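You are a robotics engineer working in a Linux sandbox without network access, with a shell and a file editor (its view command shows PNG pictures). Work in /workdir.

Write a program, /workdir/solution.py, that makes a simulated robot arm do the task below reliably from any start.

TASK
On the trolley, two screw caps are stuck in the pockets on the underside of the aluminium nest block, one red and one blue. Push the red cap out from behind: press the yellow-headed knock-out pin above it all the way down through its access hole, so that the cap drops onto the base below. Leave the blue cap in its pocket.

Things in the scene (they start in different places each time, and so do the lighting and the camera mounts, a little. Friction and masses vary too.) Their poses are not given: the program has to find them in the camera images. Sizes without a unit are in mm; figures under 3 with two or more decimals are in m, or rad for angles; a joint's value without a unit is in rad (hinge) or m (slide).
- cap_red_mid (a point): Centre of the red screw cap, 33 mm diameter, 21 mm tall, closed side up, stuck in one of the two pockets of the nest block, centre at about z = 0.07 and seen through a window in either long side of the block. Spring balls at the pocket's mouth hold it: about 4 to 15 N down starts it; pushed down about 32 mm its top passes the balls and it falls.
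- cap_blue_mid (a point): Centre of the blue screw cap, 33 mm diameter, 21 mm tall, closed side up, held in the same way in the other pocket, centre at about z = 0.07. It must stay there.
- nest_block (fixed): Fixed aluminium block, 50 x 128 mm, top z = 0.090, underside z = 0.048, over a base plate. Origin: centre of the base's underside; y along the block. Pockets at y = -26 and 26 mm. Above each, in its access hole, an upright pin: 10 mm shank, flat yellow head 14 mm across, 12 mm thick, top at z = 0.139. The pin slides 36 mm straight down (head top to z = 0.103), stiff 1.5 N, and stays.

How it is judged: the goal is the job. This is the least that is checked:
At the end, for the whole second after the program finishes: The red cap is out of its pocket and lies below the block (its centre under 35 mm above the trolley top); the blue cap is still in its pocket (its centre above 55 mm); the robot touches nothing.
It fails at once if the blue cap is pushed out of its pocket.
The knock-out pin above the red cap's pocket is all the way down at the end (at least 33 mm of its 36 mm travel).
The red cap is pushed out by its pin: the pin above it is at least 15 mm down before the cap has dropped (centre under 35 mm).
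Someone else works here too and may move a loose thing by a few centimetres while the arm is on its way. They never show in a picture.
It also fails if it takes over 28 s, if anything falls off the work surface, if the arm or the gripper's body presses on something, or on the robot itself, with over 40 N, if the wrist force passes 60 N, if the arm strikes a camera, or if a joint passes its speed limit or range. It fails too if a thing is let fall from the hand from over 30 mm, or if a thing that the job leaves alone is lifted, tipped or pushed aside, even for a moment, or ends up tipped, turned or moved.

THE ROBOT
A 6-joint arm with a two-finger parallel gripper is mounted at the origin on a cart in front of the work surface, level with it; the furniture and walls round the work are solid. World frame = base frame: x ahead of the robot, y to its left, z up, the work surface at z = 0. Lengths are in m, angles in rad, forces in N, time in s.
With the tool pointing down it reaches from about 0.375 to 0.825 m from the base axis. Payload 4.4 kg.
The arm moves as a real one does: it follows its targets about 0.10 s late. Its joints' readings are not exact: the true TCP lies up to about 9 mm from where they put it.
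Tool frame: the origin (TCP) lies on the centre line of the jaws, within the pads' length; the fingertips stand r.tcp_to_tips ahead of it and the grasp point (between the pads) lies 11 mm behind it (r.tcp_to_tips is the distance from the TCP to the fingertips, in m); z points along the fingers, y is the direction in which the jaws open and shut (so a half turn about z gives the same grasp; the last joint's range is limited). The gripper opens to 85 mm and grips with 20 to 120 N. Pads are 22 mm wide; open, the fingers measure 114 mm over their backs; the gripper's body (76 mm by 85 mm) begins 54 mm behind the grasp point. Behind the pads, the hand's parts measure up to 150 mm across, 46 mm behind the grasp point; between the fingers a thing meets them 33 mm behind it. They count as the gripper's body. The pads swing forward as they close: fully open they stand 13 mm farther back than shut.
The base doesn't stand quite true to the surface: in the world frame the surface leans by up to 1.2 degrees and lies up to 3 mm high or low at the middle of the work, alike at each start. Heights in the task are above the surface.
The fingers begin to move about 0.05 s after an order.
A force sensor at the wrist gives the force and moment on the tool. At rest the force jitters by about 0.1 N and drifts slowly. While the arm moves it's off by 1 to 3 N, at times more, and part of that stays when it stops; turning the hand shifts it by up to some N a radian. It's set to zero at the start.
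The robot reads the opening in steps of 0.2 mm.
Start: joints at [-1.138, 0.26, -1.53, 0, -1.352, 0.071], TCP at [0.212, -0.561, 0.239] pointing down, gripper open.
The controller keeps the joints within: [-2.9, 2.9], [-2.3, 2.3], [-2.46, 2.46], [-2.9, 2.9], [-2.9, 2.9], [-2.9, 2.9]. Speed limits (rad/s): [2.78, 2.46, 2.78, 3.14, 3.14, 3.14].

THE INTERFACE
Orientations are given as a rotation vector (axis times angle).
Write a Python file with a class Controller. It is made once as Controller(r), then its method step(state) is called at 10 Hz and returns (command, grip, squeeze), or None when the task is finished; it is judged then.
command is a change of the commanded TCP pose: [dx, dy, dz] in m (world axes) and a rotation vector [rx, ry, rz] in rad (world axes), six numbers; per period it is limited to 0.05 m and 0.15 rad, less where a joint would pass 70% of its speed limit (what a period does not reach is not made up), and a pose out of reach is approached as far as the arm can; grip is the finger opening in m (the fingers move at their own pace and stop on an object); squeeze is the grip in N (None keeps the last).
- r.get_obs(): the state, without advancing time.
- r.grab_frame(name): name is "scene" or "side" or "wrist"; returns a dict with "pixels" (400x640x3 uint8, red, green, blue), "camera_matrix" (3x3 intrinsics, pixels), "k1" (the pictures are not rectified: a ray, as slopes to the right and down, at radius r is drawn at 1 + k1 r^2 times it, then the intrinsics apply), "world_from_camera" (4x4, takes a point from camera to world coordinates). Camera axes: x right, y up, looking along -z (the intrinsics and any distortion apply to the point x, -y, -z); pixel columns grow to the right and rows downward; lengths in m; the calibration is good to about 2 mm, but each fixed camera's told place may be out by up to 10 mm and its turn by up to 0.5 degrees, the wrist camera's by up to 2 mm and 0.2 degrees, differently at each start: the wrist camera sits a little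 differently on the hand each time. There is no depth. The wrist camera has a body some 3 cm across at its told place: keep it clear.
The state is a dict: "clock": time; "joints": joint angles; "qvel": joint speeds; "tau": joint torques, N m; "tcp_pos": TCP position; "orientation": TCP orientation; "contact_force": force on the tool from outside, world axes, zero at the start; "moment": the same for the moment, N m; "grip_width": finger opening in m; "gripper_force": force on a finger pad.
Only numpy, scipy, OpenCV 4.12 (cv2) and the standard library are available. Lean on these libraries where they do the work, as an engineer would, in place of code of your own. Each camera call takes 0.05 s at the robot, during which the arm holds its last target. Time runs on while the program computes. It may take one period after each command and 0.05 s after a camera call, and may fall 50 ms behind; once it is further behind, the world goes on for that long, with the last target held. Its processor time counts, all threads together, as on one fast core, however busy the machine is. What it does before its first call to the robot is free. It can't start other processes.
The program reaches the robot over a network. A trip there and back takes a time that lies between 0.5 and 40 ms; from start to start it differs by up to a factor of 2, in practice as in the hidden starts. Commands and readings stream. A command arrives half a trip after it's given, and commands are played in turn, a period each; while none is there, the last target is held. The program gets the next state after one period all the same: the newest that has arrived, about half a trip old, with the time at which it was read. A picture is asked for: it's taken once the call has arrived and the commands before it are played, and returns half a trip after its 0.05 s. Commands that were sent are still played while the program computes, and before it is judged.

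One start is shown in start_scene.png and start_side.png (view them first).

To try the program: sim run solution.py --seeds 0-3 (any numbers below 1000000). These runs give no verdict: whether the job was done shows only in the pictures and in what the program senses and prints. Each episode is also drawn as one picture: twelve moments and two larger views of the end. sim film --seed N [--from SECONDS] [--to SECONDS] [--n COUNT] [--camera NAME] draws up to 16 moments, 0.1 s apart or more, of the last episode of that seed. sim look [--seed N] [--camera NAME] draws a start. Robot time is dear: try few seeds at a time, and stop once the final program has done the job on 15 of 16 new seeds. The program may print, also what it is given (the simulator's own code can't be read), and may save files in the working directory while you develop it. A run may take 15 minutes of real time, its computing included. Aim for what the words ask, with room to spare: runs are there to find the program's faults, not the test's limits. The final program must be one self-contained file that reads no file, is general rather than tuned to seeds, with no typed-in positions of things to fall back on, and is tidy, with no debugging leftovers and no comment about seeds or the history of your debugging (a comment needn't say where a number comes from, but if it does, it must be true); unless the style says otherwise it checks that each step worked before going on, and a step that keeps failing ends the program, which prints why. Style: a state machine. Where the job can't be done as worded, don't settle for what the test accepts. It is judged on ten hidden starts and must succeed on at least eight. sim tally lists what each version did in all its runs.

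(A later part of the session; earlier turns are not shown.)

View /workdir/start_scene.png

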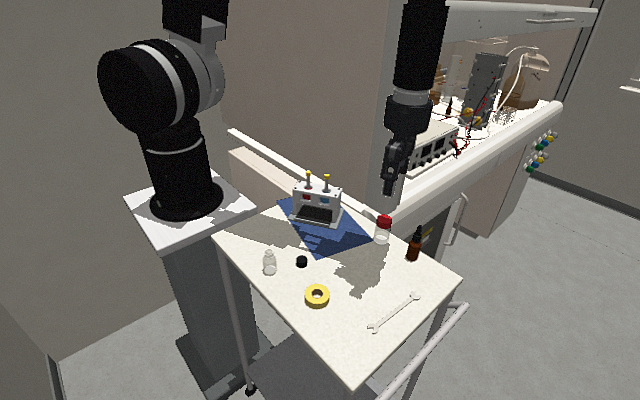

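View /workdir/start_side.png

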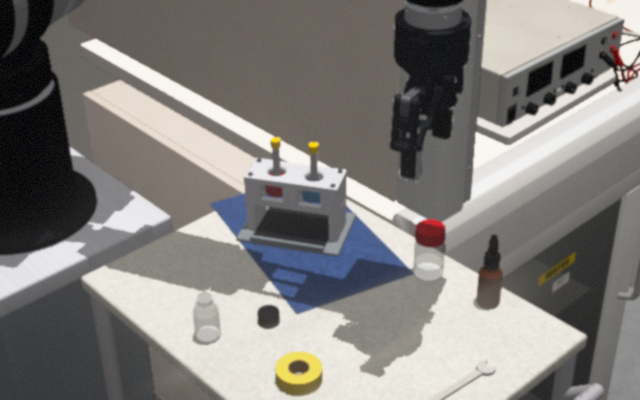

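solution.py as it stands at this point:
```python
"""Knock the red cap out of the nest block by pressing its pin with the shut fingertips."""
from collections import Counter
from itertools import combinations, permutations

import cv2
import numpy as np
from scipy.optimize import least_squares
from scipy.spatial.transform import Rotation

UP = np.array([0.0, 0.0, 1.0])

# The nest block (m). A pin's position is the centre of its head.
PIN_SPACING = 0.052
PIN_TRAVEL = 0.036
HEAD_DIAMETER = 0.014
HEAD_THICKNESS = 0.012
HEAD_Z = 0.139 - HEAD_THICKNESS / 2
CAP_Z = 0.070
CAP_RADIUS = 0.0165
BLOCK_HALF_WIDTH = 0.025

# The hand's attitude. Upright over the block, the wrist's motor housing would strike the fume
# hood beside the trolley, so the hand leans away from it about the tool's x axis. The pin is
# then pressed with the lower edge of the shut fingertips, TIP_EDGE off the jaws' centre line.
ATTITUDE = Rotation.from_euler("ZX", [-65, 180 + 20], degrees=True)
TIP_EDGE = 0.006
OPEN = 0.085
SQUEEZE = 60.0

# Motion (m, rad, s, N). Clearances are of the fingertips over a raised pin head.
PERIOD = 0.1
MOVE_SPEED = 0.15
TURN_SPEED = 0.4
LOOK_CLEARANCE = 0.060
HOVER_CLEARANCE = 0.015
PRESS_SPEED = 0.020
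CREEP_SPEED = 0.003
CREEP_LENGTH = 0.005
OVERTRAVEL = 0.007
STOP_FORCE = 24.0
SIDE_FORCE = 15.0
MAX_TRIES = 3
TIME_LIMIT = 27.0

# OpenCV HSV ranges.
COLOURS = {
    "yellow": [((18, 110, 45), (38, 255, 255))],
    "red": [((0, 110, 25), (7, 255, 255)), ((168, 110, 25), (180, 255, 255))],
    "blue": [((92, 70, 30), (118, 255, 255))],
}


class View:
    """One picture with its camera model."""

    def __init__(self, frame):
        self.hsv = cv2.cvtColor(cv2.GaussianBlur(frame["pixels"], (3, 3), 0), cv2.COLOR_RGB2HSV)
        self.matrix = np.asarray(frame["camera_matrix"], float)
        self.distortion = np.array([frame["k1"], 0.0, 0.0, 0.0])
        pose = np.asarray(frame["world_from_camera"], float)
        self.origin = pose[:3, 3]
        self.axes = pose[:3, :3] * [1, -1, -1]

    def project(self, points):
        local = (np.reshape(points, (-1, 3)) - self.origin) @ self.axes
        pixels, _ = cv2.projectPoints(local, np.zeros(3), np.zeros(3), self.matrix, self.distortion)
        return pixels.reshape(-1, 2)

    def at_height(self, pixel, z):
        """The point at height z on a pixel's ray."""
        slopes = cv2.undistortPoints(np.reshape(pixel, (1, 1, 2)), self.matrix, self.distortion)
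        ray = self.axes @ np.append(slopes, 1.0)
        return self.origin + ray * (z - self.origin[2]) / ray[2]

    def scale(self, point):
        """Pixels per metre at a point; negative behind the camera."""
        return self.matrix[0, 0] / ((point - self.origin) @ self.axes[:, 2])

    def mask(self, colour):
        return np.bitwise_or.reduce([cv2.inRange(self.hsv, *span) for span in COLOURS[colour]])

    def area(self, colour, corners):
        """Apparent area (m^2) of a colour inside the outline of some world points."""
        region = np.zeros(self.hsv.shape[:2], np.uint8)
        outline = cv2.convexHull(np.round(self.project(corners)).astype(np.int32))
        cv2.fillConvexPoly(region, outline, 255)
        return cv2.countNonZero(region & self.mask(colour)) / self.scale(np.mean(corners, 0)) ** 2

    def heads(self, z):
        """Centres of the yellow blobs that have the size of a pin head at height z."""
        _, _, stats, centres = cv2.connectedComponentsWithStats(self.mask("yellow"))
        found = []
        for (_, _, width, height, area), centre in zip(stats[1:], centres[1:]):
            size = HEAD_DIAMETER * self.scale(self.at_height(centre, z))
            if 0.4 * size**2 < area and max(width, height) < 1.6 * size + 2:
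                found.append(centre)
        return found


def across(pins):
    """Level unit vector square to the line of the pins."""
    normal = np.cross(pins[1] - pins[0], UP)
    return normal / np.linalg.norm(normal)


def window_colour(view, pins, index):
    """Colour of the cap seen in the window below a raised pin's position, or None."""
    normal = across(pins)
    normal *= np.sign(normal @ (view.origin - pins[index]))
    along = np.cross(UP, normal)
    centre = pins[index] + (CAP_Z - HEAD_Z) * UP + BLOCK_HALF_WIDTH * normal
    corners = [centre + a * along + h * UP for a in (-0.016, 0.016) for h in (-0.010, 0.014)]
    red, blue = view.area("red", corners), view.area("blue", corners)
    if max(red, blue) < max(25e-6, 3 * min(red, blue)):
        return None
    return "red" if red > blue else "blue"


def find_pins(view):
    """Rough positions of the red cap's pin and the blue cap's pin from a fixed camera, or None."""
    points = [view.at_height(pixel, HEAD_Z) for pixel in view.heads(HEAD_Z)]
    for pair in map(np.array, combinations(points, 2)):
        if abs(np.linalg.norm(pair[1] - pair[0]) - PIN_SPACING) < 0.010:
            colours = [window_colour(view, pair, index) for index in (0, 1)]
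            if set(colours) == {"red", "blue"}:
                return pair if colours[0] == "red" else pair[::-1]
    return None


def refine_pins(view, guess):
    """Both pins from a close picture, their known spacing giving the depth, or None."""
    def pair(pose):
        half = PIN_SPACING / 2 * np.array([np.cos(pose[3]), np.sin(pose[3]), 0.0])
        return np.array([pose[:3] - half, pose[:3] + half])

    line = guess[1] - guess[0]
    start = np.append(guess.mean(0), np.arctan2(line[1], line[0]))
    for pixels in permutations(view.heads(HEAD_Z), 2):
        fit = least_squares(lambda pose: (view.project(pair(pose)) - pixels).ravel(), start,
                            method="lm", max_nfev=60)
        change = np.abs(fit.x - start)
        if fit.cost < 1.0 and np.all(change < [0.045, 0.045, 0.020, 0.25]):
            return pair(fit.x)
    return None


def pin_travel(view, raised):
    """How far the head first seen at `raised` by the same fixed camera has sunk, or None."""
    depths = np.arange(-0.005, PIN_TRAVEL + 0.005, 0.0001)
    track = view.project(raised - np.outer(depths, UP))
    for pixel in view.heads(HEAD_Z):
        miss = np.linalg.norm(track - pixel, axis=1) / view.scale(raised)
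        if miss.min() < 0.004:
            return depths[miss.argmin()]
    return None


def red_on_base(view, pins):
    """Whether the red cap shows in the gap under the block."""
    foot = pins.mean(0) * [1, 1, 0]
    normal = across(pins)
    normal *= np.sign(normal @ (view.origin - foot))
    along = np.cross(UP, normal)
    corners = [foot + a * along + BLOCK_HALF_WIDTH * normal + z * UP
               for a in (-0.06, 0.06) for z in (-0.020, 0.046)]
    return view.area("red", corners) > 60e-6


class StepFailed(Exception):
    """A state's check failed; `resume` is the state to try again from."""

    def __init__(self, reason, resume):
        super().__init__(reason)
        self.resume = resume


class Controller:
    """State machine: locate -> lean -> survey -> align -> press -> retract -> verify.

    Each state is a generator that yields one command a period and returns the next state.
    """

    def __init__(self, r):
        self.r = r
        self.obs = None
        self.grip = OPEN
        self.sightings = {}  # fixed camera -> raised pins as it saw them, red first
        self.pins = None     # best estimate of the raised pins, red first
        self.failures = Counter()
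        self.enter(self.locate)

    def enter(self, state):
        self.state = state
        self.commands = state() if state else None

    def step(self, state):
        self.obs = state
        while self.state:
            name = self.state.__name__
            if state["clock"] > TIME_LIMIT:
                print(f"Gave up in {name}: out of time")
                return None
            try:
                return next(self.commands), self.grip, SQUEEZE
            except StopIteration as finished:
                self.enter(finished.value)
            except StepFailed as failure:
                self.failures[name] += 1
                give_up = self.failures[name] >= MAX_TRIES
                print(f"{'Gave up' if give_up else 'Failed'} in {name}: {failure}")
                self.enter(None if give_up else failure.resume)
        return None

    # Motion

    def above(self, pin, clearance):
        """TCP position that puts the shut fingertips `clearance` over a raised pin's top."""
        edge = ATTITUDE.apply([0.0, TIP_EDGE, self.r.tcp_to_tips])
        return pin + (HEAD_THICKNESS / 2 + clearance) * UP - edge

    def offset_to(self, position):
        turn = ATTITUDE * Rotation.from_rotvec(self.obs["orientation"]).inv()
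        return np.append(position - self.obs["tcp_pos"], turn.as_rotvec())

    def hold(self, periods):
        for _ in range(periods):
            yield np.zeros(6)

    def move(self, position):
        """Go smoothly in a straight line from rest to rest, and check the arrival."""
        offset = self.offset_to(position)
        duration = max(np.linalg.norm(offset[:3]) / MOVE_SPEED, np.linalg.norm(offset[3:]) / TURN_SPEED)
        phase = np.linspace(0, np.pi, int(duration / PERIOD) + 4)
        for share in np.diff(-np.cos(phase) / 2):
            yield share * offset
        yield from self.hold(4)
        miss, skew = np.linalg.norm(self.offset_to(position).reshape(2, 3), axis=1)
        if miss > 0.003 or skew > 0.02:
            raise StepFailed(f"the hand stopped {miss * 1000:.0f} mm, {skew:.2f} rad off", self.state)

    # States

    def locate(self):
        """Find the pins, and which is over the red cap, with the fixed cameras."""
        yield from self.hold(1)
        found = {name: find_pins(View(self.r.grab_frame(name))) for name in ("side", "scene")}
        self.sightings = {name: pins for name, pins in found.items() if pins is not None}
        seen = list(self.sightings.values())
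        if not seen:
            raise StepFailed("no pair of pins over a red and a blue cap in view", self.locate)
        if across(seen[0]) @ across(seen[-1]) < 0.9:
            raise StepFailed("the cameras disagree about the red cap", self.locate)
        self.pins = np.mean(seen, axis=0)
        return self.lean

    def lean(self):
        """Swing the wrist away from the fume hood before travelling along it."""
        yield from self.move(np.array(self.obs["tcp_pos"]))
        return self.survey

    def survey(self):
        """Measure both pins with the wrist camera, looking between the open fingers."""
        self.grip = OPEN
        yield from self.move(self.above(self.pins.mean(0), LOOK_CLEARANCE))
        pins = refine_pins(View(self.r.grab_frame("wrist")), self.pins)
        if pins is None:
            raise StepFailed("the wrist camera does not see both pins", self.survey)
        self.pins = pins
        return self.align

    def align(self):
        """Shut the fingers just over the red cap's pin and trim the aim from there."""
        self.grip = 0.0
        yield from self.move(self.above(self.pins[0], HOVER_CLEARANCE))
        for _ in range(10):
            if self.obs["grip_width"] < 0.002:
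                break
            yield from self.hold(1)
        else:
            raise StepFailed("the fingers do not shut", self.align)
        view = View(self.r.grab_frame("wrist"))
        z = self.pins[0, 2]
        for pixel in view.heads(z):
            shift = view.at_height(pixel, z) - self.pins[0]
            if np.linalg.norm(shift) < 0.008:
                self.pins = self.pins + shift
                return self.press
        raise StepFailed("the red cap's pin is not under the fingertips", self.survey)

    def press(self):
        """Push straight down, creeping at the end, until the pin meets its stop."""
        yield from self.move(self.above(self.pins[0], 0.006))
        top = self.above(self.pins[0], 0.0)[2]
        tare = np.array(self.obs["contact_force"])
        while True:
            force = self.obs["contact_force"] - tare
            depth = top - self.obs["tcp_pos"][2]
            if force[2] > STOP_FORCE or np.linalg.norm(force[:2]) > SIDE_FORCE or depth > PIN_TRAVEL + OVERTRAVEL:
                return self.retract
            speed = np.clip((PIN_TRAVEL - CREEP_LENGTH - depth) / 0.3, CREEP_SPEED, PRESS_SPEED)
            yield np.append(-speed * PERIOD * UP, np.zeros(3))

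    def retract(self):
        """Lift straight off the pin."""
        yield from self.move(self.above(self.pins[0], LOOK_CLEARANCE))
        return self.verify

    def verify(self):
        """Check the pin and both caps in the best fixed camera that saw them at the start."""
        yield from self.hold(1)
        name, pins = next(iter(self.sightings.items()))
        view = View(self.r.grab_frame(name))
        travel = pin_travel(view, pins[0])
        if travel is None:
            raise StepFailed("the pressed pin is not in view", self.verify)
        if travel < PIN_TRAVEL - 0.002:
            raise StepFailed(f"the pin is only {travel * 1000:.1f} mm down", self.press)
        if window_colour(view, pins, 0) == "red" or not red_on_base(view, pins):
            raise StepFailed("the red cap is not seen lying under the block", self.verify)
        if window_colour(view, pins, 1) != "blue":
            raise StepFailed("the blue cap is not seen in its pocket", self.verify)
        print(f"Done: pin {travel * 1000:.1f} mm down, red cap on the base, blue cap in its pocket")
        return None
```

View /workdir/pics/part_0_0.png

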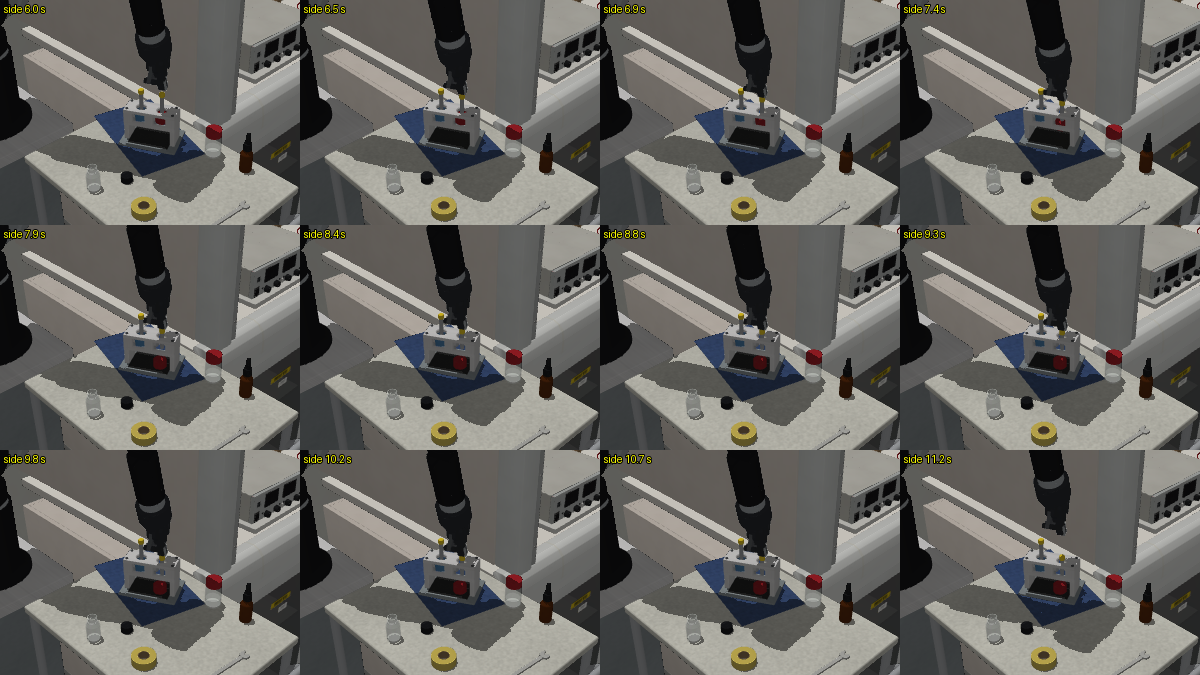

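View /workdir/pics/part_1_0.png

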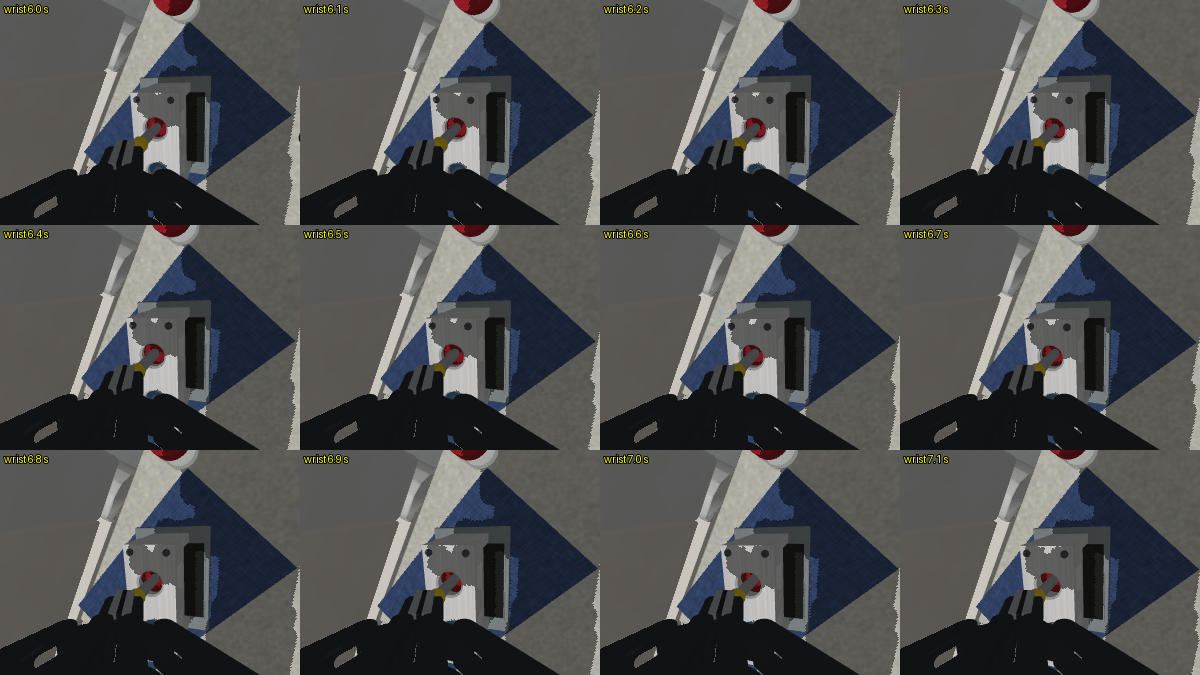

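```bash
cd /workdir; python3 - <<'E'
s=open('solution.py').read()
s=s.replace("HOVER_CLEARANCE = 0.015","HOVER_CLEARANCE = 0.028\nPRESS_CLEARANCE = 0.006").replace("PRESS_SPEED = 0.020","PRESS_SPEED = 0.012").replace("STOP_FORCE = 24.0","STOP_FORCE = 22.0")
s=s.replace("self.pins[0], 0.006","self.pins[0], PRESS_CLEARANCE").replace("int(duration / PERIOD) + 4","int(duration / PERIOD) + 8")
s=s.replace('''            if force[2] > STOP_FORCE or np.linalg.norm(force[:2]) > SIDE_FORCE or depth > PIN_TRAVEL + OVERTRAVEL:
                return self.retract
''','''            if force[2] > STOP_FORCE and depth > PIN_TRAVEL - CREEP_LENGTH:
                return self.retract
            if force[2] > STOP_FORCE or np.linalg.norm(force[:2]) > SIDE_FORCE:
                raise StepFailed(f"blocked {depth * 1000:.0f} mm down", self.retract)
            if depth > PIN_TRAVEL + OVERTRAVEL:
                raise StepFailed("the pin's stop was not felt", self.retract)
''').replace("SIDE_FORCE = 15.0","SIDE_FORCE = 18.0")
open('solution.py','w').write(s)
E
cat > dev/sum.py <<'E'
import pickle,sys,cv2,numpy as np,glob
np.set_printoptions(precision=1,suppress=True,linewidth=200)
sys.path.insert(0,'.')
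from solution import *
e=ATTITUDE.apply([0,TIP_EDGE,.008]);T=[]
for f in glob.glob('dev/r*.pkl'):
    log,fr=pickle.load(open(f,'rb'))
    L=np.array([np.r_[(s['tcp_pos']+e-p[0]-.006*UP)[2]*1000,s['contact_force']] for n,s,p in log if n=='press'])
    if len(L): print(f,'stop',L[-1],'max before',L[L[:,0]>-31,3].max().round(1))
    w=[x for n,x in fr if n=='wrist'][-1]['pixels']
    T.append(np.hstack([w[130:330,200:400],fr[-1][1]['pixels'][90:290,200:400]])[...,::-1])
T+=[T[0]*0]*(-len(T)%3)
cv2.imwrite('dev/k.png',np.vstack([np.hstack(T[i:i+3]) for i in range(0,len(T),3)]))
E
rm dev/r*.pkl; cat solution.py dev/tail.py > dbg.py; sim run dbg.py --seeds 1-6; python3 dev/sum.py
```

View /workdir/dev/k.png

```text
seed 1: ran (16.47 s)
  peaks (forces smoothed over 0.04 s; joint_speed as a share of its limit): {'wrist_N': 31.91, 'joint_speed': 0.16}
  printed:
    0.08 lean [ 0.2595 -0.3543  0.133 ] q3 -1.53
    2.17 survey [ 0.2595 -0.3543  0.133 ] q3 -1.45
    4.78 align [ 0.259  -0.3387  0.1265] q3 -2.078
    6.17 press [ 0.2591 -0.3386  0.1265] q3 -2.092
    13.26 retract [ 0.2591 -0.3386  0.1265] q3 -2.141
    14.96 verify [ 0.2591 -0.3386  0.1265] q3 -2.06
    Done: pin 36.5 mm down, red cap on the base, blue cap in its pocket
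    15.06 None [ 0.2591 -0.3386  0.1265] q3 -2.06
    dev/r70371.pkl
seed 2: ran (16.47 s)
  peaks (forces smoothed over 0.04 s; joint_speed as a share of its limit): {'wrist_N': 28.57, 'joint_speed': 0.16}
  printed:
    0.08 lean [ 0.2561 -0.3567  0.133 ] q3 -1.53
    2.17 survey [ 0.2561 -0.3567  0.133 ] q3 -1.45
    4.78 align [ 0.2497 -0.3599  0.1264] q3 -2.076
    6.27 press [ 0.2504 -0.3598  0.1264] q3 -2.049
    13.26 retract [ 0.2504 -0.3598  0.1264] q3 -2.097
    14.96 verify [ 0.2504 -0.3598  0.1264] q3 -2.018
    Done: pin 37.1 mm down, red cap on the base, blue cap in its pocket
    15.06 None [ 0.2504 -0.3598  0.1264] q3 -2.018
    dev/r18343.pkl
seed 3: ran (16.73 s)
  peaks (forces smoothed over 0.04 s; joint_speed as a share of its limit): {'wrist_N': 28.82, 'joint_speed': 0.16}
  printed:
    0.08 lean [ 0.2471 -0.2863  0.133 ] q3 -1.53
    2.16 survey [ 0.2471 -0.2863  0.133 ] q3 -1.45
    4.96 align [ 0.2479 -0.2762  0.1267] q3 -2.12
    6.44 press [ 0.2478 -0.2764  0.1267] q3 -2.248
    13.53 retract [ 0.2478 -0.2764  0.1267] q3 -2.302
    15.23 verify [ 0.2478 -0.2764  0.1267] q3 -2.211
    Done: pin 37.0 mm down, red cap on the base, blue cap in its pocket
    15.33 None [ 0.2478 -0.2764  0.1267] q3 -2.211
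    dev/r94807.pkl
seed 4: ran (16.07 s)
  peaks (forces smoothed over 0.04 s; joint_speed as a share of its limit): {'wrist_N': 29.1, 'joint_speed': 0.16}
  printed:
    0.08 lean [ 0.2473 -0.3665  0.133 ] q3 -1.53
    2.17 survey [ 0.2473 -0.3665  0.133 ] q3 -1.45
    4.67 align [ 0.2502 -0.3605  0.1257] q3 -2.06
    6.06 press [ 0.2505 -0.3607  0.1257] q3 -2.048
    12.85 retract [ 0.2505 -0.3607  0.1257] q3 -2.094
    14.55 verify [ 0.2505 -0.3607  0.1257] q3 -2.016
    Done: pin 37.9 mm down, red cap on the base, blue cap in its pocket
    14.65 None [ 0.2505 -0.3607  0.1257] q3 -2.016
    dev/r83682.pkl
seed 5: ran (16.31 s)
  peaks (forces smoothed over 0.04 s; joint_speed as a share of its limit): {'wrist_N': 29.27, 'joint_speed': 0.17}
  printed:
    0.08 lean [ 0.2609 -0.3263  0.133 ] q3 -1.53
    2.14 survey [ 0.2609 -0.3263  0.133 ] q3 -1.45
    4.94 align [ 0.2579 -0.326   0.1254] q3 -2.14
    6.42 press [ 0.2585 -0.3258  0.1254] q3 -2.124
    13.11 retract [ 0.2585 -0.3258  0.1254] q3 -2.173
    14.81 verify [ 0.2585 -0.3258  0.1254] q3 -2.092
    Done: pin 37.2 mm down, red cap on the base, blue cap in its pocket
    14.91 None [ 0.2585 -0.3258  0.1254] q3 -2.092
    dev/r43174.pkl
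seed 6: ran (16.87 s)
  peaks (forces smoothed over 0.04 s; joint_speed as a share of its limit): {'wrist_N': 32.17, 'joint_speed': 0.15}
  printed:
    0.08 lean [ 0.2436 -0.3301  0.133 ] q3 -1.53
    2.17 survey [ 0.2436 -0.3301  0.133 ] q3 -1.45
    4.67 align [ 0.2306 -0.3359  0.1278] q3 -2.021
    6.17 press [ 0.2308 -0.336   0.1278] q3 -2.122
    13.66 retract [ 0.2308 -0.336   0.1278] q3 -2.173
    15.36 verify [ 0.2308 -0.336   0.1278] q3 -2.089
    Done: pin 35.9 mm down, red cap on the base, blue cap in its pocket
    15.46 None [ 0.2308 -0.336   0.1278] q3 -2.089
    dev/r84976.pkl
seed 1 drawn, picture: /workdir/pics/film_15_1.png
seed 2 drawn, picture: /workdir/pics/film_15_2.png
seed 3 drawn, picture: /workdir/pics/film_15_3.png
seed 4 drawn, picture: /workdir/pics/film_15_4.png
seed 5 drawn, picture: /workdir/pics/film_15_5.png
seed 6 drawn, picture: /workdir/pics/film_15_6.png
6 run
dev/r83682.pkl stop [-36.6  -3.2   3.   19.4] max before 2.0
dev/r18343.pkl stop [-37.3  -5.    2.   19.3] max before 2.5
dev/r70371.pkl stop [-37.5  -5.3   3.7  22.4] max before 2.9
dev/r84976.pkl stop [-38.8  -5.4   2.4  22.2] max before 3.6
dev/r43174.pkl stop [-36.3  -4.6   2.5  19.9] max before 2.7
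dev/r94807.pkl stop [-37.7  -5.1   1.8  18.4] max before 3.1
```

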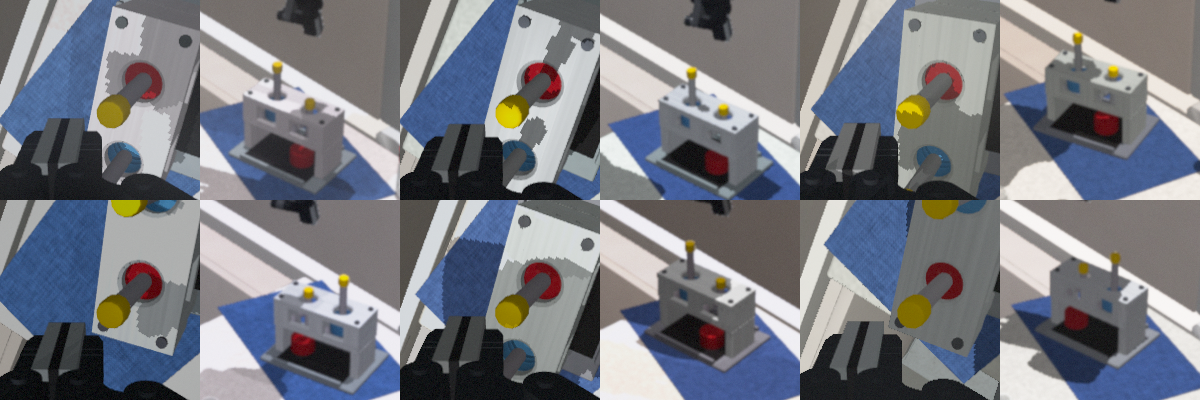

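```bash
cd /workdir; sim run solution.py --seeds 100-107 | grep -v printed:; sim film --seed 103 --from 8.2 --to 11.2 --n 16 --camera side
```

```text
seed 100: ran (16.71 s)
  peaks (forces smoothed over 0.04 s; joint_speed as a share of its limit): {'wrist_N': 28.55, 'joint_speed': 0.15}
    Done: pin 34.7 mm down, red cap on the base, blue cap in its pocket
seed 101: ran (16.72 s)
  peaks (forces smoothed over 0.04 s; joint_speed as a share of its limit): {'wrist_N': 28.19, 'joint_speed': 0.16}
    Done: pin 37.6 mm down, red cap on the base, blue cap in its pocket
seed 102: ran (16.13 s)
  peaks (forces smoothed over 0.04 s; joint_speed as a share of its limit): {'wrist_N': 30.6, 'joint_speed': 0.16}
    Done: pin 37.6 mm down, red cap on the base, blue cap in its pocket
seed 103: ran (17.82 s)
  peaks (forces smoothed over 0.04 s; joint_speed as a share of its limit): {'wrist_N': 26.69, 'joint_speed': 0.16}
    Done: pin 37.9 mm down, red cap on the base, blue cap in its pocket
seed 104: ran (16.41 s)
  peaks (forces smoothed over 0.04 s; joint_speed as a share of its limit): {'wrist_N': 30.78, 'joint_speed': 0.16}
    Done: pin 36.9 mm down, red cap on the base, blue cap in its pocket
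seed 105: ran (16.7 s)
  peaks (forces smoothed over 0.04 s; joint_speed as a share of its limit): {'wrist_N': 30.6, 'joint_speed': 0.16}
    Done: pin 35.4 mm down, red cap on the base, blue cap in its pocket
seed 106: ran (17.72 s)
  peaks (forces smoothed over 0.04 s; joint_speed as a share of its limit): {'wrist_N': 28.33, 'joint_speed': 0.16}
    Done: pin 37.2 mm down, red cap on the base, blue cap in its pocket
seed 107: ran (16.27 s)
  peaks (forces smoothed over 0.04 s; joint_speed as a share of its limit): {'wrist_N': 29.8, 'joint_speed': 0.16}
    Done: pin 37.0 mm down, red cap on the base, blue cap in its pocket
seed 100 drawn, picture: /workdir/pics/film_23_100.png
seed 101 drawn, picture: /workdir/pics/film_23_101.png
seed 102 drawn, picture: /workdir/pics/film_23_102.png
seed 103 drawn, picture: /workdir/pics/film_23_103.png
seed 104 drawn, picture: /workdir/pics/film_23_104.png
seed 105 drawn, picture: /workdir/pics/film_23_105.png
seed 106 drawn, picture: /workdir/pics/film_23_106.png
seed 107 drawn, picture: /workdir/pics/film_23_107.png
8 run
picture: /workdir/pics/part_2_103.png
```

View /workdir/pics/part_2_103.png

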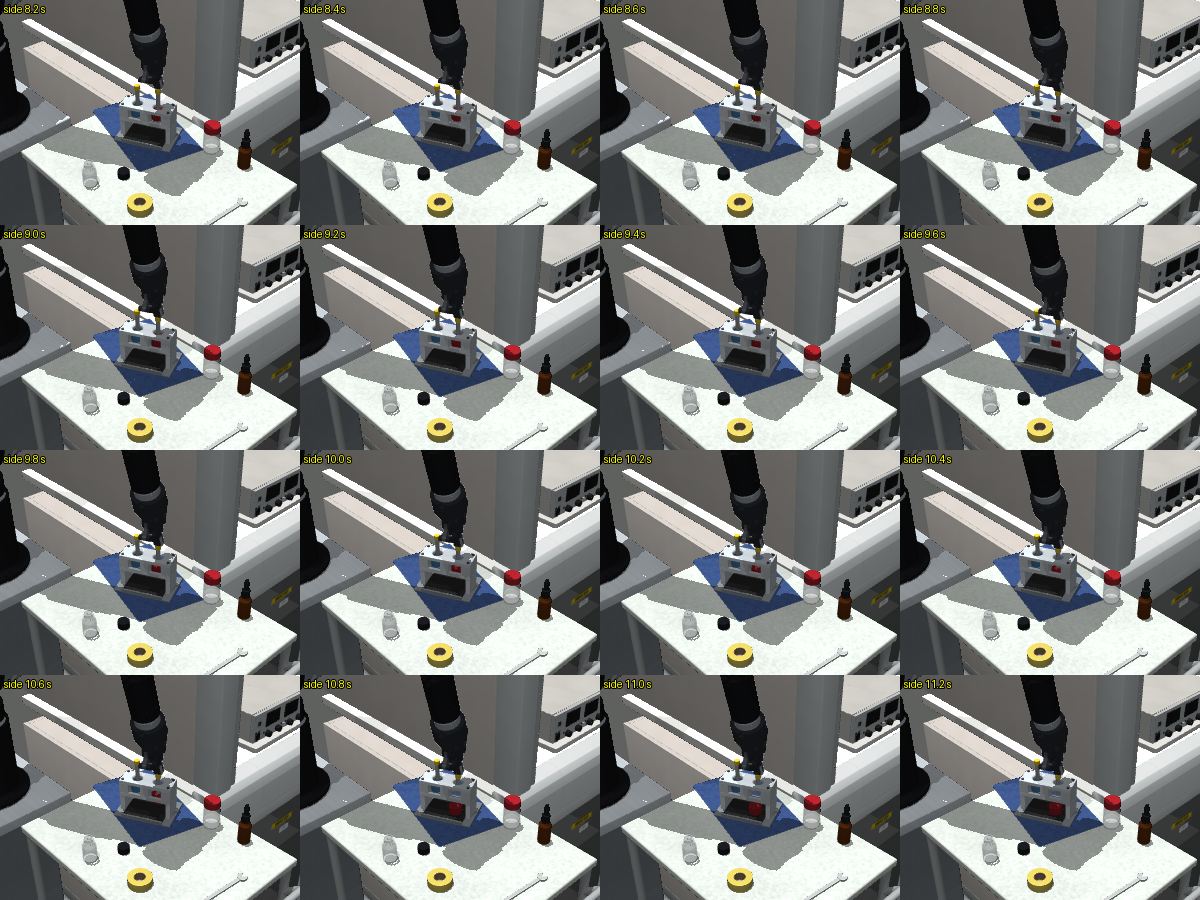

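```bash
cd /workdir; sim run solution.py --seeds 108-115 | grep -v -e printed: -e drawn; python3 - <<'E'
import cv2,glob,numpy as np
T=[cv2.resize(cv2.imread(glob.glob(f'pics/film_*_{s}.png')[0])[715:1125,740:1150],(360,360),interpolation=cv2.INTER_AREA) for s in range(100,116)]
cv2.imwrite('dev/k.png',np.vstack([np.hstack(T[i:i+4]) for i in range(0,16,4)]))
E
sim tally; cat solution.py
```

View /workdir/dev/k.png

```text
seed 108: ran (16.79 s)
  peaks (forces smoothed over 0.04 s; joint_speed as a share of its limit): {'wrist_N': 30.64, 'joint_speed': 0.16}
    Done: pin 37.5 mm down, red cap on the base, blue cap in its pocket
seed 109: ran (16.47 s)
  peaks (forces smoothed over 0.04 s; joint_speed as a share of its limit): {'wrist_N': 30.0, 'joint_speed': 0.16}
    Done: pin 35.8 mm down, red cap on the base, blue cap in its pocket
seed 110: ran (16.82 s)
  peaks (forces smoothed over 0.04 s; joint_speed as a share of its limit): {'wrist_N': 27.3, 'joint_speed': 0.16}
    Done: pin 36.9 mm down, red cap on the base, blue cap in its pocket
seed 111: ran (16.3 s)
  peaks (forces smoothed over 0.04 s; joint_speed as a share of its limit): {'wrist_N': 27.63, 'joint_speed': 0.16}
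    Done: pin 36.7 mm down, red cap on the base, blue cap in its pocket
seed 112: ran (16.67 s)
  peaks (forces smoothed over 0.04 s; joint_speed as a share of its limit): {'wrist_N': 30.55, 'joint_speed': 0.16}
    Done: pin 37.0 mm down, red cap on the base, blue cap in its pocket
seed 113: ran (16.52 s)
  peaks (forces smoothed over 0.04 s; joint_speed as a share of its limit): {'wrist_N': 30.77, 'joint_speed': 0.16}
    Done: pin 38.1 mm down, red cap on the base, blue cap in its pocket
seed 114: ran (16.13 s)
  peaks (forces smoothed over 0.04 s; joint_speed as a share of its limit): {'wrist_N': 30.0, 'joint_speed': 0.16}
    Done: pin 36.2 mm down, red cap on the base, blue cap in its pocket
seed 115: ran (16.07 s)
  peaks (forces smoothed over 0.04 s; joint_speed as a share of its limit): {'wrist_N': 27.02, 'joint_speed': 0.16}
    Done: pin 37.9 mm down, red cap on the base, blue cap in its pocket
8 run
version 1, probe.py: 6 runs, on seeds 0-5; peak wrist force 0 N, highest fall 0 mm
version 2, dbg.py: 1 runs, on seeds 0; peak wrist force 3 N, highest fall 0 mm
version 3, probe.py: 1 runs, on seeds 0; peak wrist force 1 N, highest fall 0 mm
version 4, dbg.py: 1 runs, on seeds 0; peak wrist force 32 N, highest fall 12 mm
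version 5, dbg.py: 6 runs, on seeds 1-6; peak wrist force 32 N, highest fall 12 mm
version 6, solution.py as it stands: 16 runs, on seeds 100-115; peak wrist force 31 N, highest fall 11 mm
"""Knock the red cap out of the nest block by pressing its pin with the shut fingertips."""
from collections import Counter
from itertools import combinations, permutations

import cv2
import numpy as np
from scipy.optimize import least_squares
from scipy.spatial.transform import Rotation

UP = np.array([0.0, 0.0, 1.0])

# The nest block (m). A pin's position is the centre of its head.
PIN_SPACING = 0.052
PIN_TRAVEL = 0.036
HEAD_DIAMETER = 0.014
HEAD_THICKNESS = 0.012
HEAD_Z = 0.139 - HEAD_THICKNESS / 2
CAP_Z = 0.070
CAP_RADIUS = 0.0165
BLOCK_HALF_WIDTH = 0.025

# The hand's attitude. Upright over the block, the wrist's motor housing would strike the fume
# hood beside the trolley, so the hand leans away from it about the tool's x axis. The pin is
# then pressed with the lower edge of the shut fingertips, TIP_EDGE off the jaws' centre line.
ATTITUDE = Rotation.from_euler("ZX", [-65, 180 + 20], degrees=True)
TIP_EDGE = 0.006
OPEN = 0.085
SQUEEZE = 60.0

# Motion (m, rad, s, N). Clearances are of the fingertips over a raised pin head.
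PERIOD = 0.1
MOVE_SPEED = 0.15
TURN_SPEED = 0.4
LOOK_CLEARANCE = 0.060
HOVER_CLEARANCE = 0.028
PRESS_CLEARANCE = 0.006
PRESS_SPEED = 0.012
CREEP_SPEED = 0.003
CREEP_LENGTH = 0.005
OVERTRAVEL = 0.007
STOP_FORCE = 22.0
SIDE_FORCE = 18.0
MAX_TRIES = 3
TIME_LIMIT = 27.0

# OpenCV HSV ranges.
COLOURS = {
    "yellow": [((18, 110, 45), (38, 255, 255))],
    "red": [((0, 110, 25), (7, 255, 255)), ((168, 110, 25), (180, 255, 255))],
    "blue": [((92, 70, 30), (118, 255, 255))],
}


class View:
    """One picture with its camera model."""

    def __init__(self, frame):
        self.hsv = cv2.cvtColor(cv2.GaussianBlur(frame["pixels"], (3, 3), 0), cv2.COLOR_RGB2HSV)
        self.matrix = np.asarray(frame["camera_matrix"], float)
        self.distortion = np.array([frame["k1"], 0.0, 0.0, 0.0])
        pose = np.asarray(frame["world_from_camera"], float)
        self.origin = pose[:3, 3]
        self.axes = pose[:3, :3] * [1, -1, -1]

    def project(self, points):
        local = (np.reshape(points, (-1, 3)) - self.origin) @ self.axes
        pixels, _ = cv2.projectPoints(local, np.zeros(3), np.zeros(3), self.matrix, self.distortion)
        return pixels.reshape(-1, 2)

    def at_height(self, pixel, z):
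        """The point at height z on a pixel's ray."""
        slopes = cv2.undistortPoints(np.reshape(pixel, (1, 1, 2)), self.matrix, self.distortion)
        ray = self.axes @ np.append(slopes, 1.0)
        return self.origin + ray * (z - self.origin[2]) / ray[2]

    def scale(self, point):
        """Pixels per metre at a point; negative behind the camera."""
        return self.matrix[0, 0] / ((point - self.origin) @ self.axes[:, 2])

    def mask(self, colour):
        return np.bitwise_or.reduce([cv2.inRange(self.hsv, *span) for span in COLOURS[colour]])

    def area(self, colour, corners):
        """Apparent area (m^2) of a colour inside the outline of some world points."""
        region = np.zeros(self.hsv.shape[:2], np.uint8)
        outline = cv2.convexHull(np.round(self.project(corners)).astype(np.int32))
        cv2.fillConvexPoly(region, outline, 255)
        return cv2.countNonZero(region & self.mask(colour)) / self.scale(np.mean(corners, 0)) ** 2

    def heads(self, z):
        """Centres of the yellow blobs that have the size of a pin head at height z."""
        _, _, stats, centres = cv2.connectedComponentsWithStats(self.mask("yellow"))
        found = []
        for (_, _, width, height, area), centre in zip(stats[1:], centres[1:]):
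            size = HEAD_DIAMETER * self.scale(self.at_height(centre, z))
            if 0.4 * size**2 < area and max(width, height) < 1.6 * size + 2:
                found.append(centre)
        return found


def across(pins):
    """Level unit vector square to the line of the pins."""
    normal = np.cross(pins[1] - pins[0], UP)
    return normal / np.linalg.norm(normal)


def window_colour(view, pins, index):
    """Colour of the cap seen in the window below a raised pin's position, or None."""
    normal = across(pins)
    normal *= np.sign(normal @ (view.origin - pins[index]))
    along = np.cross(UP, normal)
    centre = pins[index] + (CAP_Z - HEAD_Z) * UP + BLOCK_HALF_WIDTH * normal
    corners = [centre + a * along + h * UP for a in (-0.016, 0.016) for h in (-0.010, 0.014)]
    red, blue = view.area("red", corners), view.area("blue", corners)
    if max(red, blue) < max(25e-6, 3 * min(red, blue)):
        return None
    return "red" if red > blue else "blue"


def find_pins(view):
    """Rough positions of the red cap's pin and the blue cap's pin from a fixed camera, or None."""
    points = [view.at_height(pixel, HEAD_Z) for pixel in view.heads(HEAD_Z)]
    for pair in map(np.array, combinations(points, 2)):
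        if abs(np.linalg.norm(pair[1] - pair[0]) - PIN_SPACING) < 0.010:
            colours = [window_colour(view, pair, index) for index in (0, 1)]
            if set(colours) == {"red", "blue"}:
                return pair if colours[0] == "red" else pair[::-1]
    return None


def refine_pins(view, guess):
    """Both pins from a close picture, their known spacing giving the depth, or None."""
    def pair(pose):
        half = PIN_SPACING / 2 * np.array([np.cos(pose[3]), np.sin(pose[3]), 0.0])
        return np.array([pose[:3] - half, pose[:3] + half])

    line = guess[1] - guess[0]
    start = np.append(guess.mean(0), np.arctan2(line[1], line[0]))
    for pixels in permutations(view.heads(HEAD_Z), 2):
        fit = least_squares(lambda pose: (view.project(pair(pose)) - pixels).ravel(), start,
                            method="lm", max_nfev=60)
        change = np.abs(fit.x - start)
        if fit.cost < 1.0 and np.all(change < [0.045, 0.045, 0.020, 0.25]):
            return pair(fit.x)
    return None


def pin_travel(view, raised):
    """How far the head first seen at `raised` by the same fixed camera has sunk, or None."""
    depths = np.arange(-0.005, PIN_TRAVEL + 0.005, 0.0001)
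    track = view.project(raised - np.outer(depths, UP))
    for pixel in view.heads(HEAD_Z):
        miss = np.linalg.norm(track - pixel, axis=1) / view.scale(raised)
        if miss.min() < 0.004:
            return depths[miss.argmin()]
    return None


def red_on_base(view, pins):
    """Whether the red cap shows in the gap under the block."""
    foot = pins.mean(0) * [1, 1, 0]
    normal = across(pins)
    normal *= np.sign(normal @ (view.origin - foot))
    along = np.cross(UP, normal)
    corners = [foot + a * along + BLOCK_HALF_WIDTH * normal + z * UP
               for a in (-0.06, 0.06) for z in (-0.020, 0.046)]
    return view.area("red", corners) > 60e-6


class StepFailed(Exception):
    """A state's check failed; `resume` is the state to try again from."""

    def __init__(self, reason, resume):
        super().__init__(reason)
        self.resume = resume


class Controller:
    """State machine: locate -> lean -> survey -> align -> press -> retract -> verify.

    Each state is a generator that yields one command a period and returns the next state.
    """

    def __init__(self, r):
        self.r = r
        self.obs = None
        self.grip = OPEN
        self.sightings = {}  # fixed camera -> raised pins as it saw them, red first
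        self.pins = None     # best estimate of the raised pins, red first
        self.failures = Counter()
        self.enter(self.locate)

    def enter(self, state):
        self.state = state
        self.commands = state() if state else None

    def step(self, state):
        self.obs = state
        while self.state:
            name = self.state.__name__
            if state["clock"] > TIME_LIMIT:
                print(f"Gave up in {name}: out of time")
                return None
            try:
                return next(self.commands), self.grip, SQUEEZE
            except StopIteration as finished:
                self.enter(finished.value)
            except StepFailed as failure:
                self.failures[name] += 1
                give_up = self.failures[name] >= MAX_TRIES
                print(f"{'Gave up' if give_up else 'Failed'} in {name}: {failure}")
                self.enter(None if give_up else failure.resume)
        return None

    # Motion

    def above(self, pin, clearance):
        """TCP position that puts the shut fingertips `clearance` over a raised pin's top."""
        edge = ATTITUDE.apply([0.0, TIP_EDGE, self.r.tcp_to_tips])
        return pin + (HEAD_THICKNESS / 2 + clearance) * UP - edge

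    def offset_to(self, position):
        turn = ATTITUDE * Rotation.from_rotvec(self.obs["orientation"]).inv()
        return np.append(position - self.obs["tcp_pos"], turn.as_rotvec())

    def hold(self, periods):
        for _ in range(periods):
            yield np.zeros(6)

    def move(self, position):
        """Go smoothly in a straight line from rest to rest, and check the arrival."""
        offset = self.offset_to(position)
        duration = max(np.linalg.norm(offset[:3]) / MOVE_SPEED, np.linalg.norm(offset[3:]) / TURN_SPEED)
        phase = np.linspace(0, np.pi, int(duration / PERIOD) + 8)
        for share in np.diff(-np.cos(phase) / 2):
            yield share * offset
        yield from self.hold(4)
        miss, skew = np.linalg.norm(self.offset_to(position).reshape(2, 3), axis=1)
        if miss > 0.003 or skew > 0.02:
            raise StepFailed(f"the hand stopped {miss * 1000:.0f} mm, {skew:.2f} rad off", self.state)

    # States

    def locate(self):
        """Find the pins, and which is over the red cap, with the fixed cameras."""
        yield from self.hold(1)
        found = {name: find_pins(View(self.r.grab_frame(name))) for name in ("side", "scene")}
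        self.sightings = {name: pins for name, pins in found.items() if pins is not None}
        seen = list(self.sightings.values())
        if not seen:
            raise StepFailed("no pair of pins over a red and a blue cap in view", self.locate)
        if across(seen[0]) @ across(seen[-1]) < 0.9:
            raise StepFailed("the cameras disagree about the red cap", self.locate)
        self.pins = np.mean(seen, axis=0)
        return self.lean

    def lean(self):
        """Swing the wrist away from the fume hood before travelling along it."""
        yield from self.move(np.array(self.obs["tcp_pos"]))
        return self.survey

    def survey(self):
        """Measure both pins with the wrist camera, looking between the open fingers."""
        self.grip = OPEN
        yield from self.move(self.above(self.pins.mean(0), LOOK_CLEARANCE))
        pins = refine_pins(View(self.r.grab_frame("wrist")), self.pins)
        if pins is None:
            raise StepFailed("the wrist camera does not see both pins", self.survey)
        self.pins = pins
        return self.align

    def align(self):
        """Shut the fingers just over the red cap's pin and trim the aim from there."""
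        self.grip = 0.0
        yield from self.move(self.above(self.pins[0], HOVER_CLEARANCE))
        for _ in range(10):
            if self.obs["grip_width"] < 0.002:
                break
            yield from self.hold(1)
        else:
            raise StepFailed("the fingers do not shut", self.align)
        view = View(self.r.grab_frame("wrist"))
        z = self.pins[0, 2]
        for pixel in view.heads(z):
            shift = view.at_height(pixel, z) - self.pins[0]
            if np.linalg.norm(shift) < 0.008:
                self.pins = self.pins + shift
                return self.press
        raise StepFailed("the red cap's pin is not under the fingertips", self.survey)

    def press(self):
        """Push straight down, creeping at the end, until the pin meets its stop."""
        yield from self.move(self.above(self.pins[0], PRESS_CLEARANCE))
        top = self.above(self.pins[0], 0.0)[2]
        tare = np.array(self.obs["contact_force"])
        while True:
            force = self.obs["contact_force"] - tare
            depth = top - self.obs["tcp_pos"][2]
            if force[2] > STOP_FORCE and depth > PIN_TRAVEL - CREEP_LENGTH:
                return self.retract
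            if force[2] > STOP_FORCE or np.linalg.norm(force[:2]) > SIDE_FORCE:
                raise StepFailed(f"blocked {depth * 1000:.0f} mm down", self.retract)
            if depth > PIN_TRAVEL + OVERTRAVEL:
                raise StepFailed("the pin's stop was not felt", self.retract)
            speed = np.clip((PIN_TRAVEL - CREEP_LENGTH - depth) / 0.3, CREEP_SPEED, PRESS_SPEED)
            yield np.append(-speed * PERIOD * UP, np.zeros(3))

    def retract(self):
        """Lift straight off the pin."""
        yield from self.move(self.above(self.pins[0], LOOK_CLEARANCE))
        return self.verify

    def verify(self):
        """Check the pin and both caps in the best fixed camera that saw them at the start."""
        yield from self.hold(1)
        name, pins = next(iter(self.sightings.items()))
        view = View(self.r.grab_frame(name))
        travel = pin_travel(view, pins[0])
        if travel is None:
            raise StepFailed("the pressed pin is not in view", self.verify)
        if travel < PIN_TRAVEL - 0.002:
            raise StepFailed(f"the pin is only {travel * 1000:.1f} mm down", self.press)
        if window_colour(view, pins, 0) == "red" or not red_on_base(view, pins):
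            raise StepFailed("the red cap is not seen lying under the block", self.verify)
        if window_colour(view, pins, 1) != "blue":
            raise StepFailed("the blue cap is not seen in its pocket", self.verify)
        print(f"Done: pin {travel * 1000:.1f} mm down, red cap on the base, blue cap in its pocket")
        return None
```

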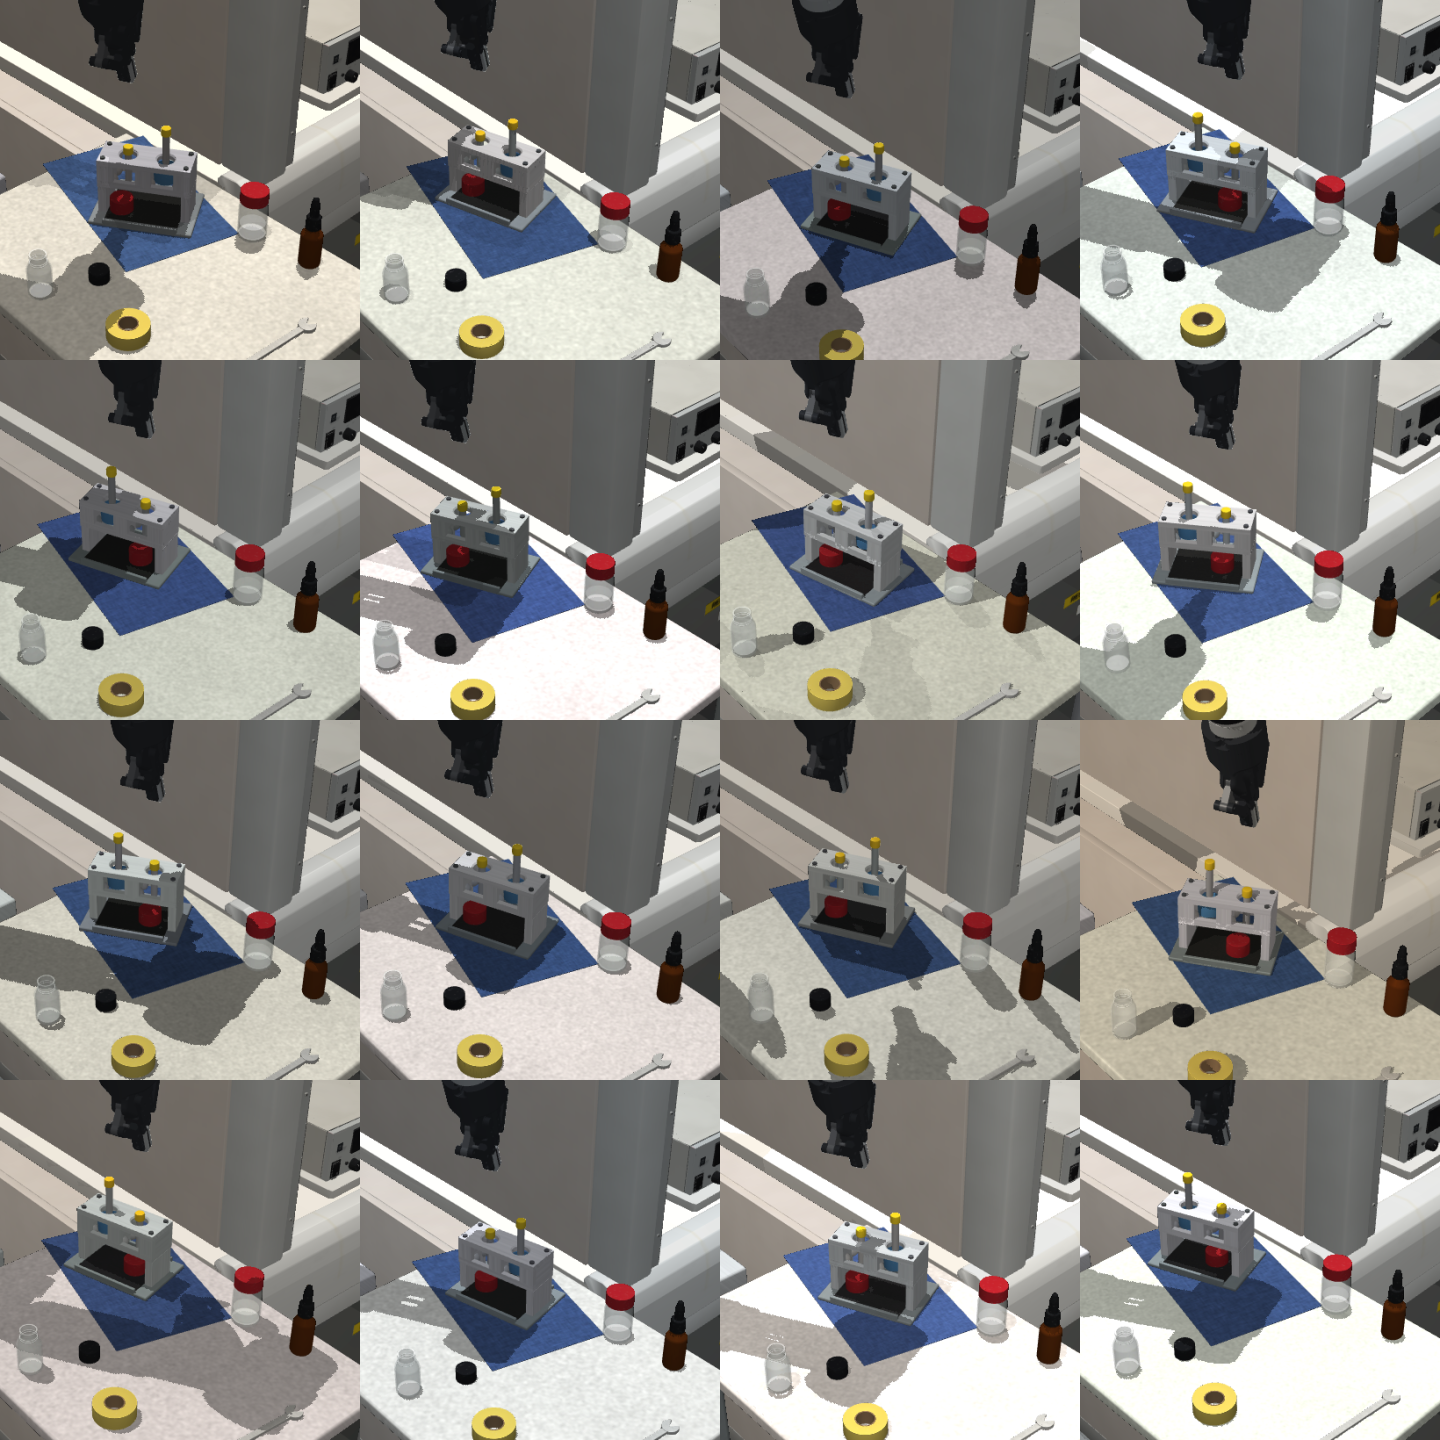

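```bash
cd /workdir; sed -i '/^CAP_RADIUS/d' solution.py; grep -c CAP_RADIUS solution.py; python3 -B -c "import solution; solution.Controller(None); print('ok')"; rm -rf dbg.py probe.py dev __pycache__; ls
```

```text
0
ok
pics
solution.py
start_scene.png
start_side.png
```

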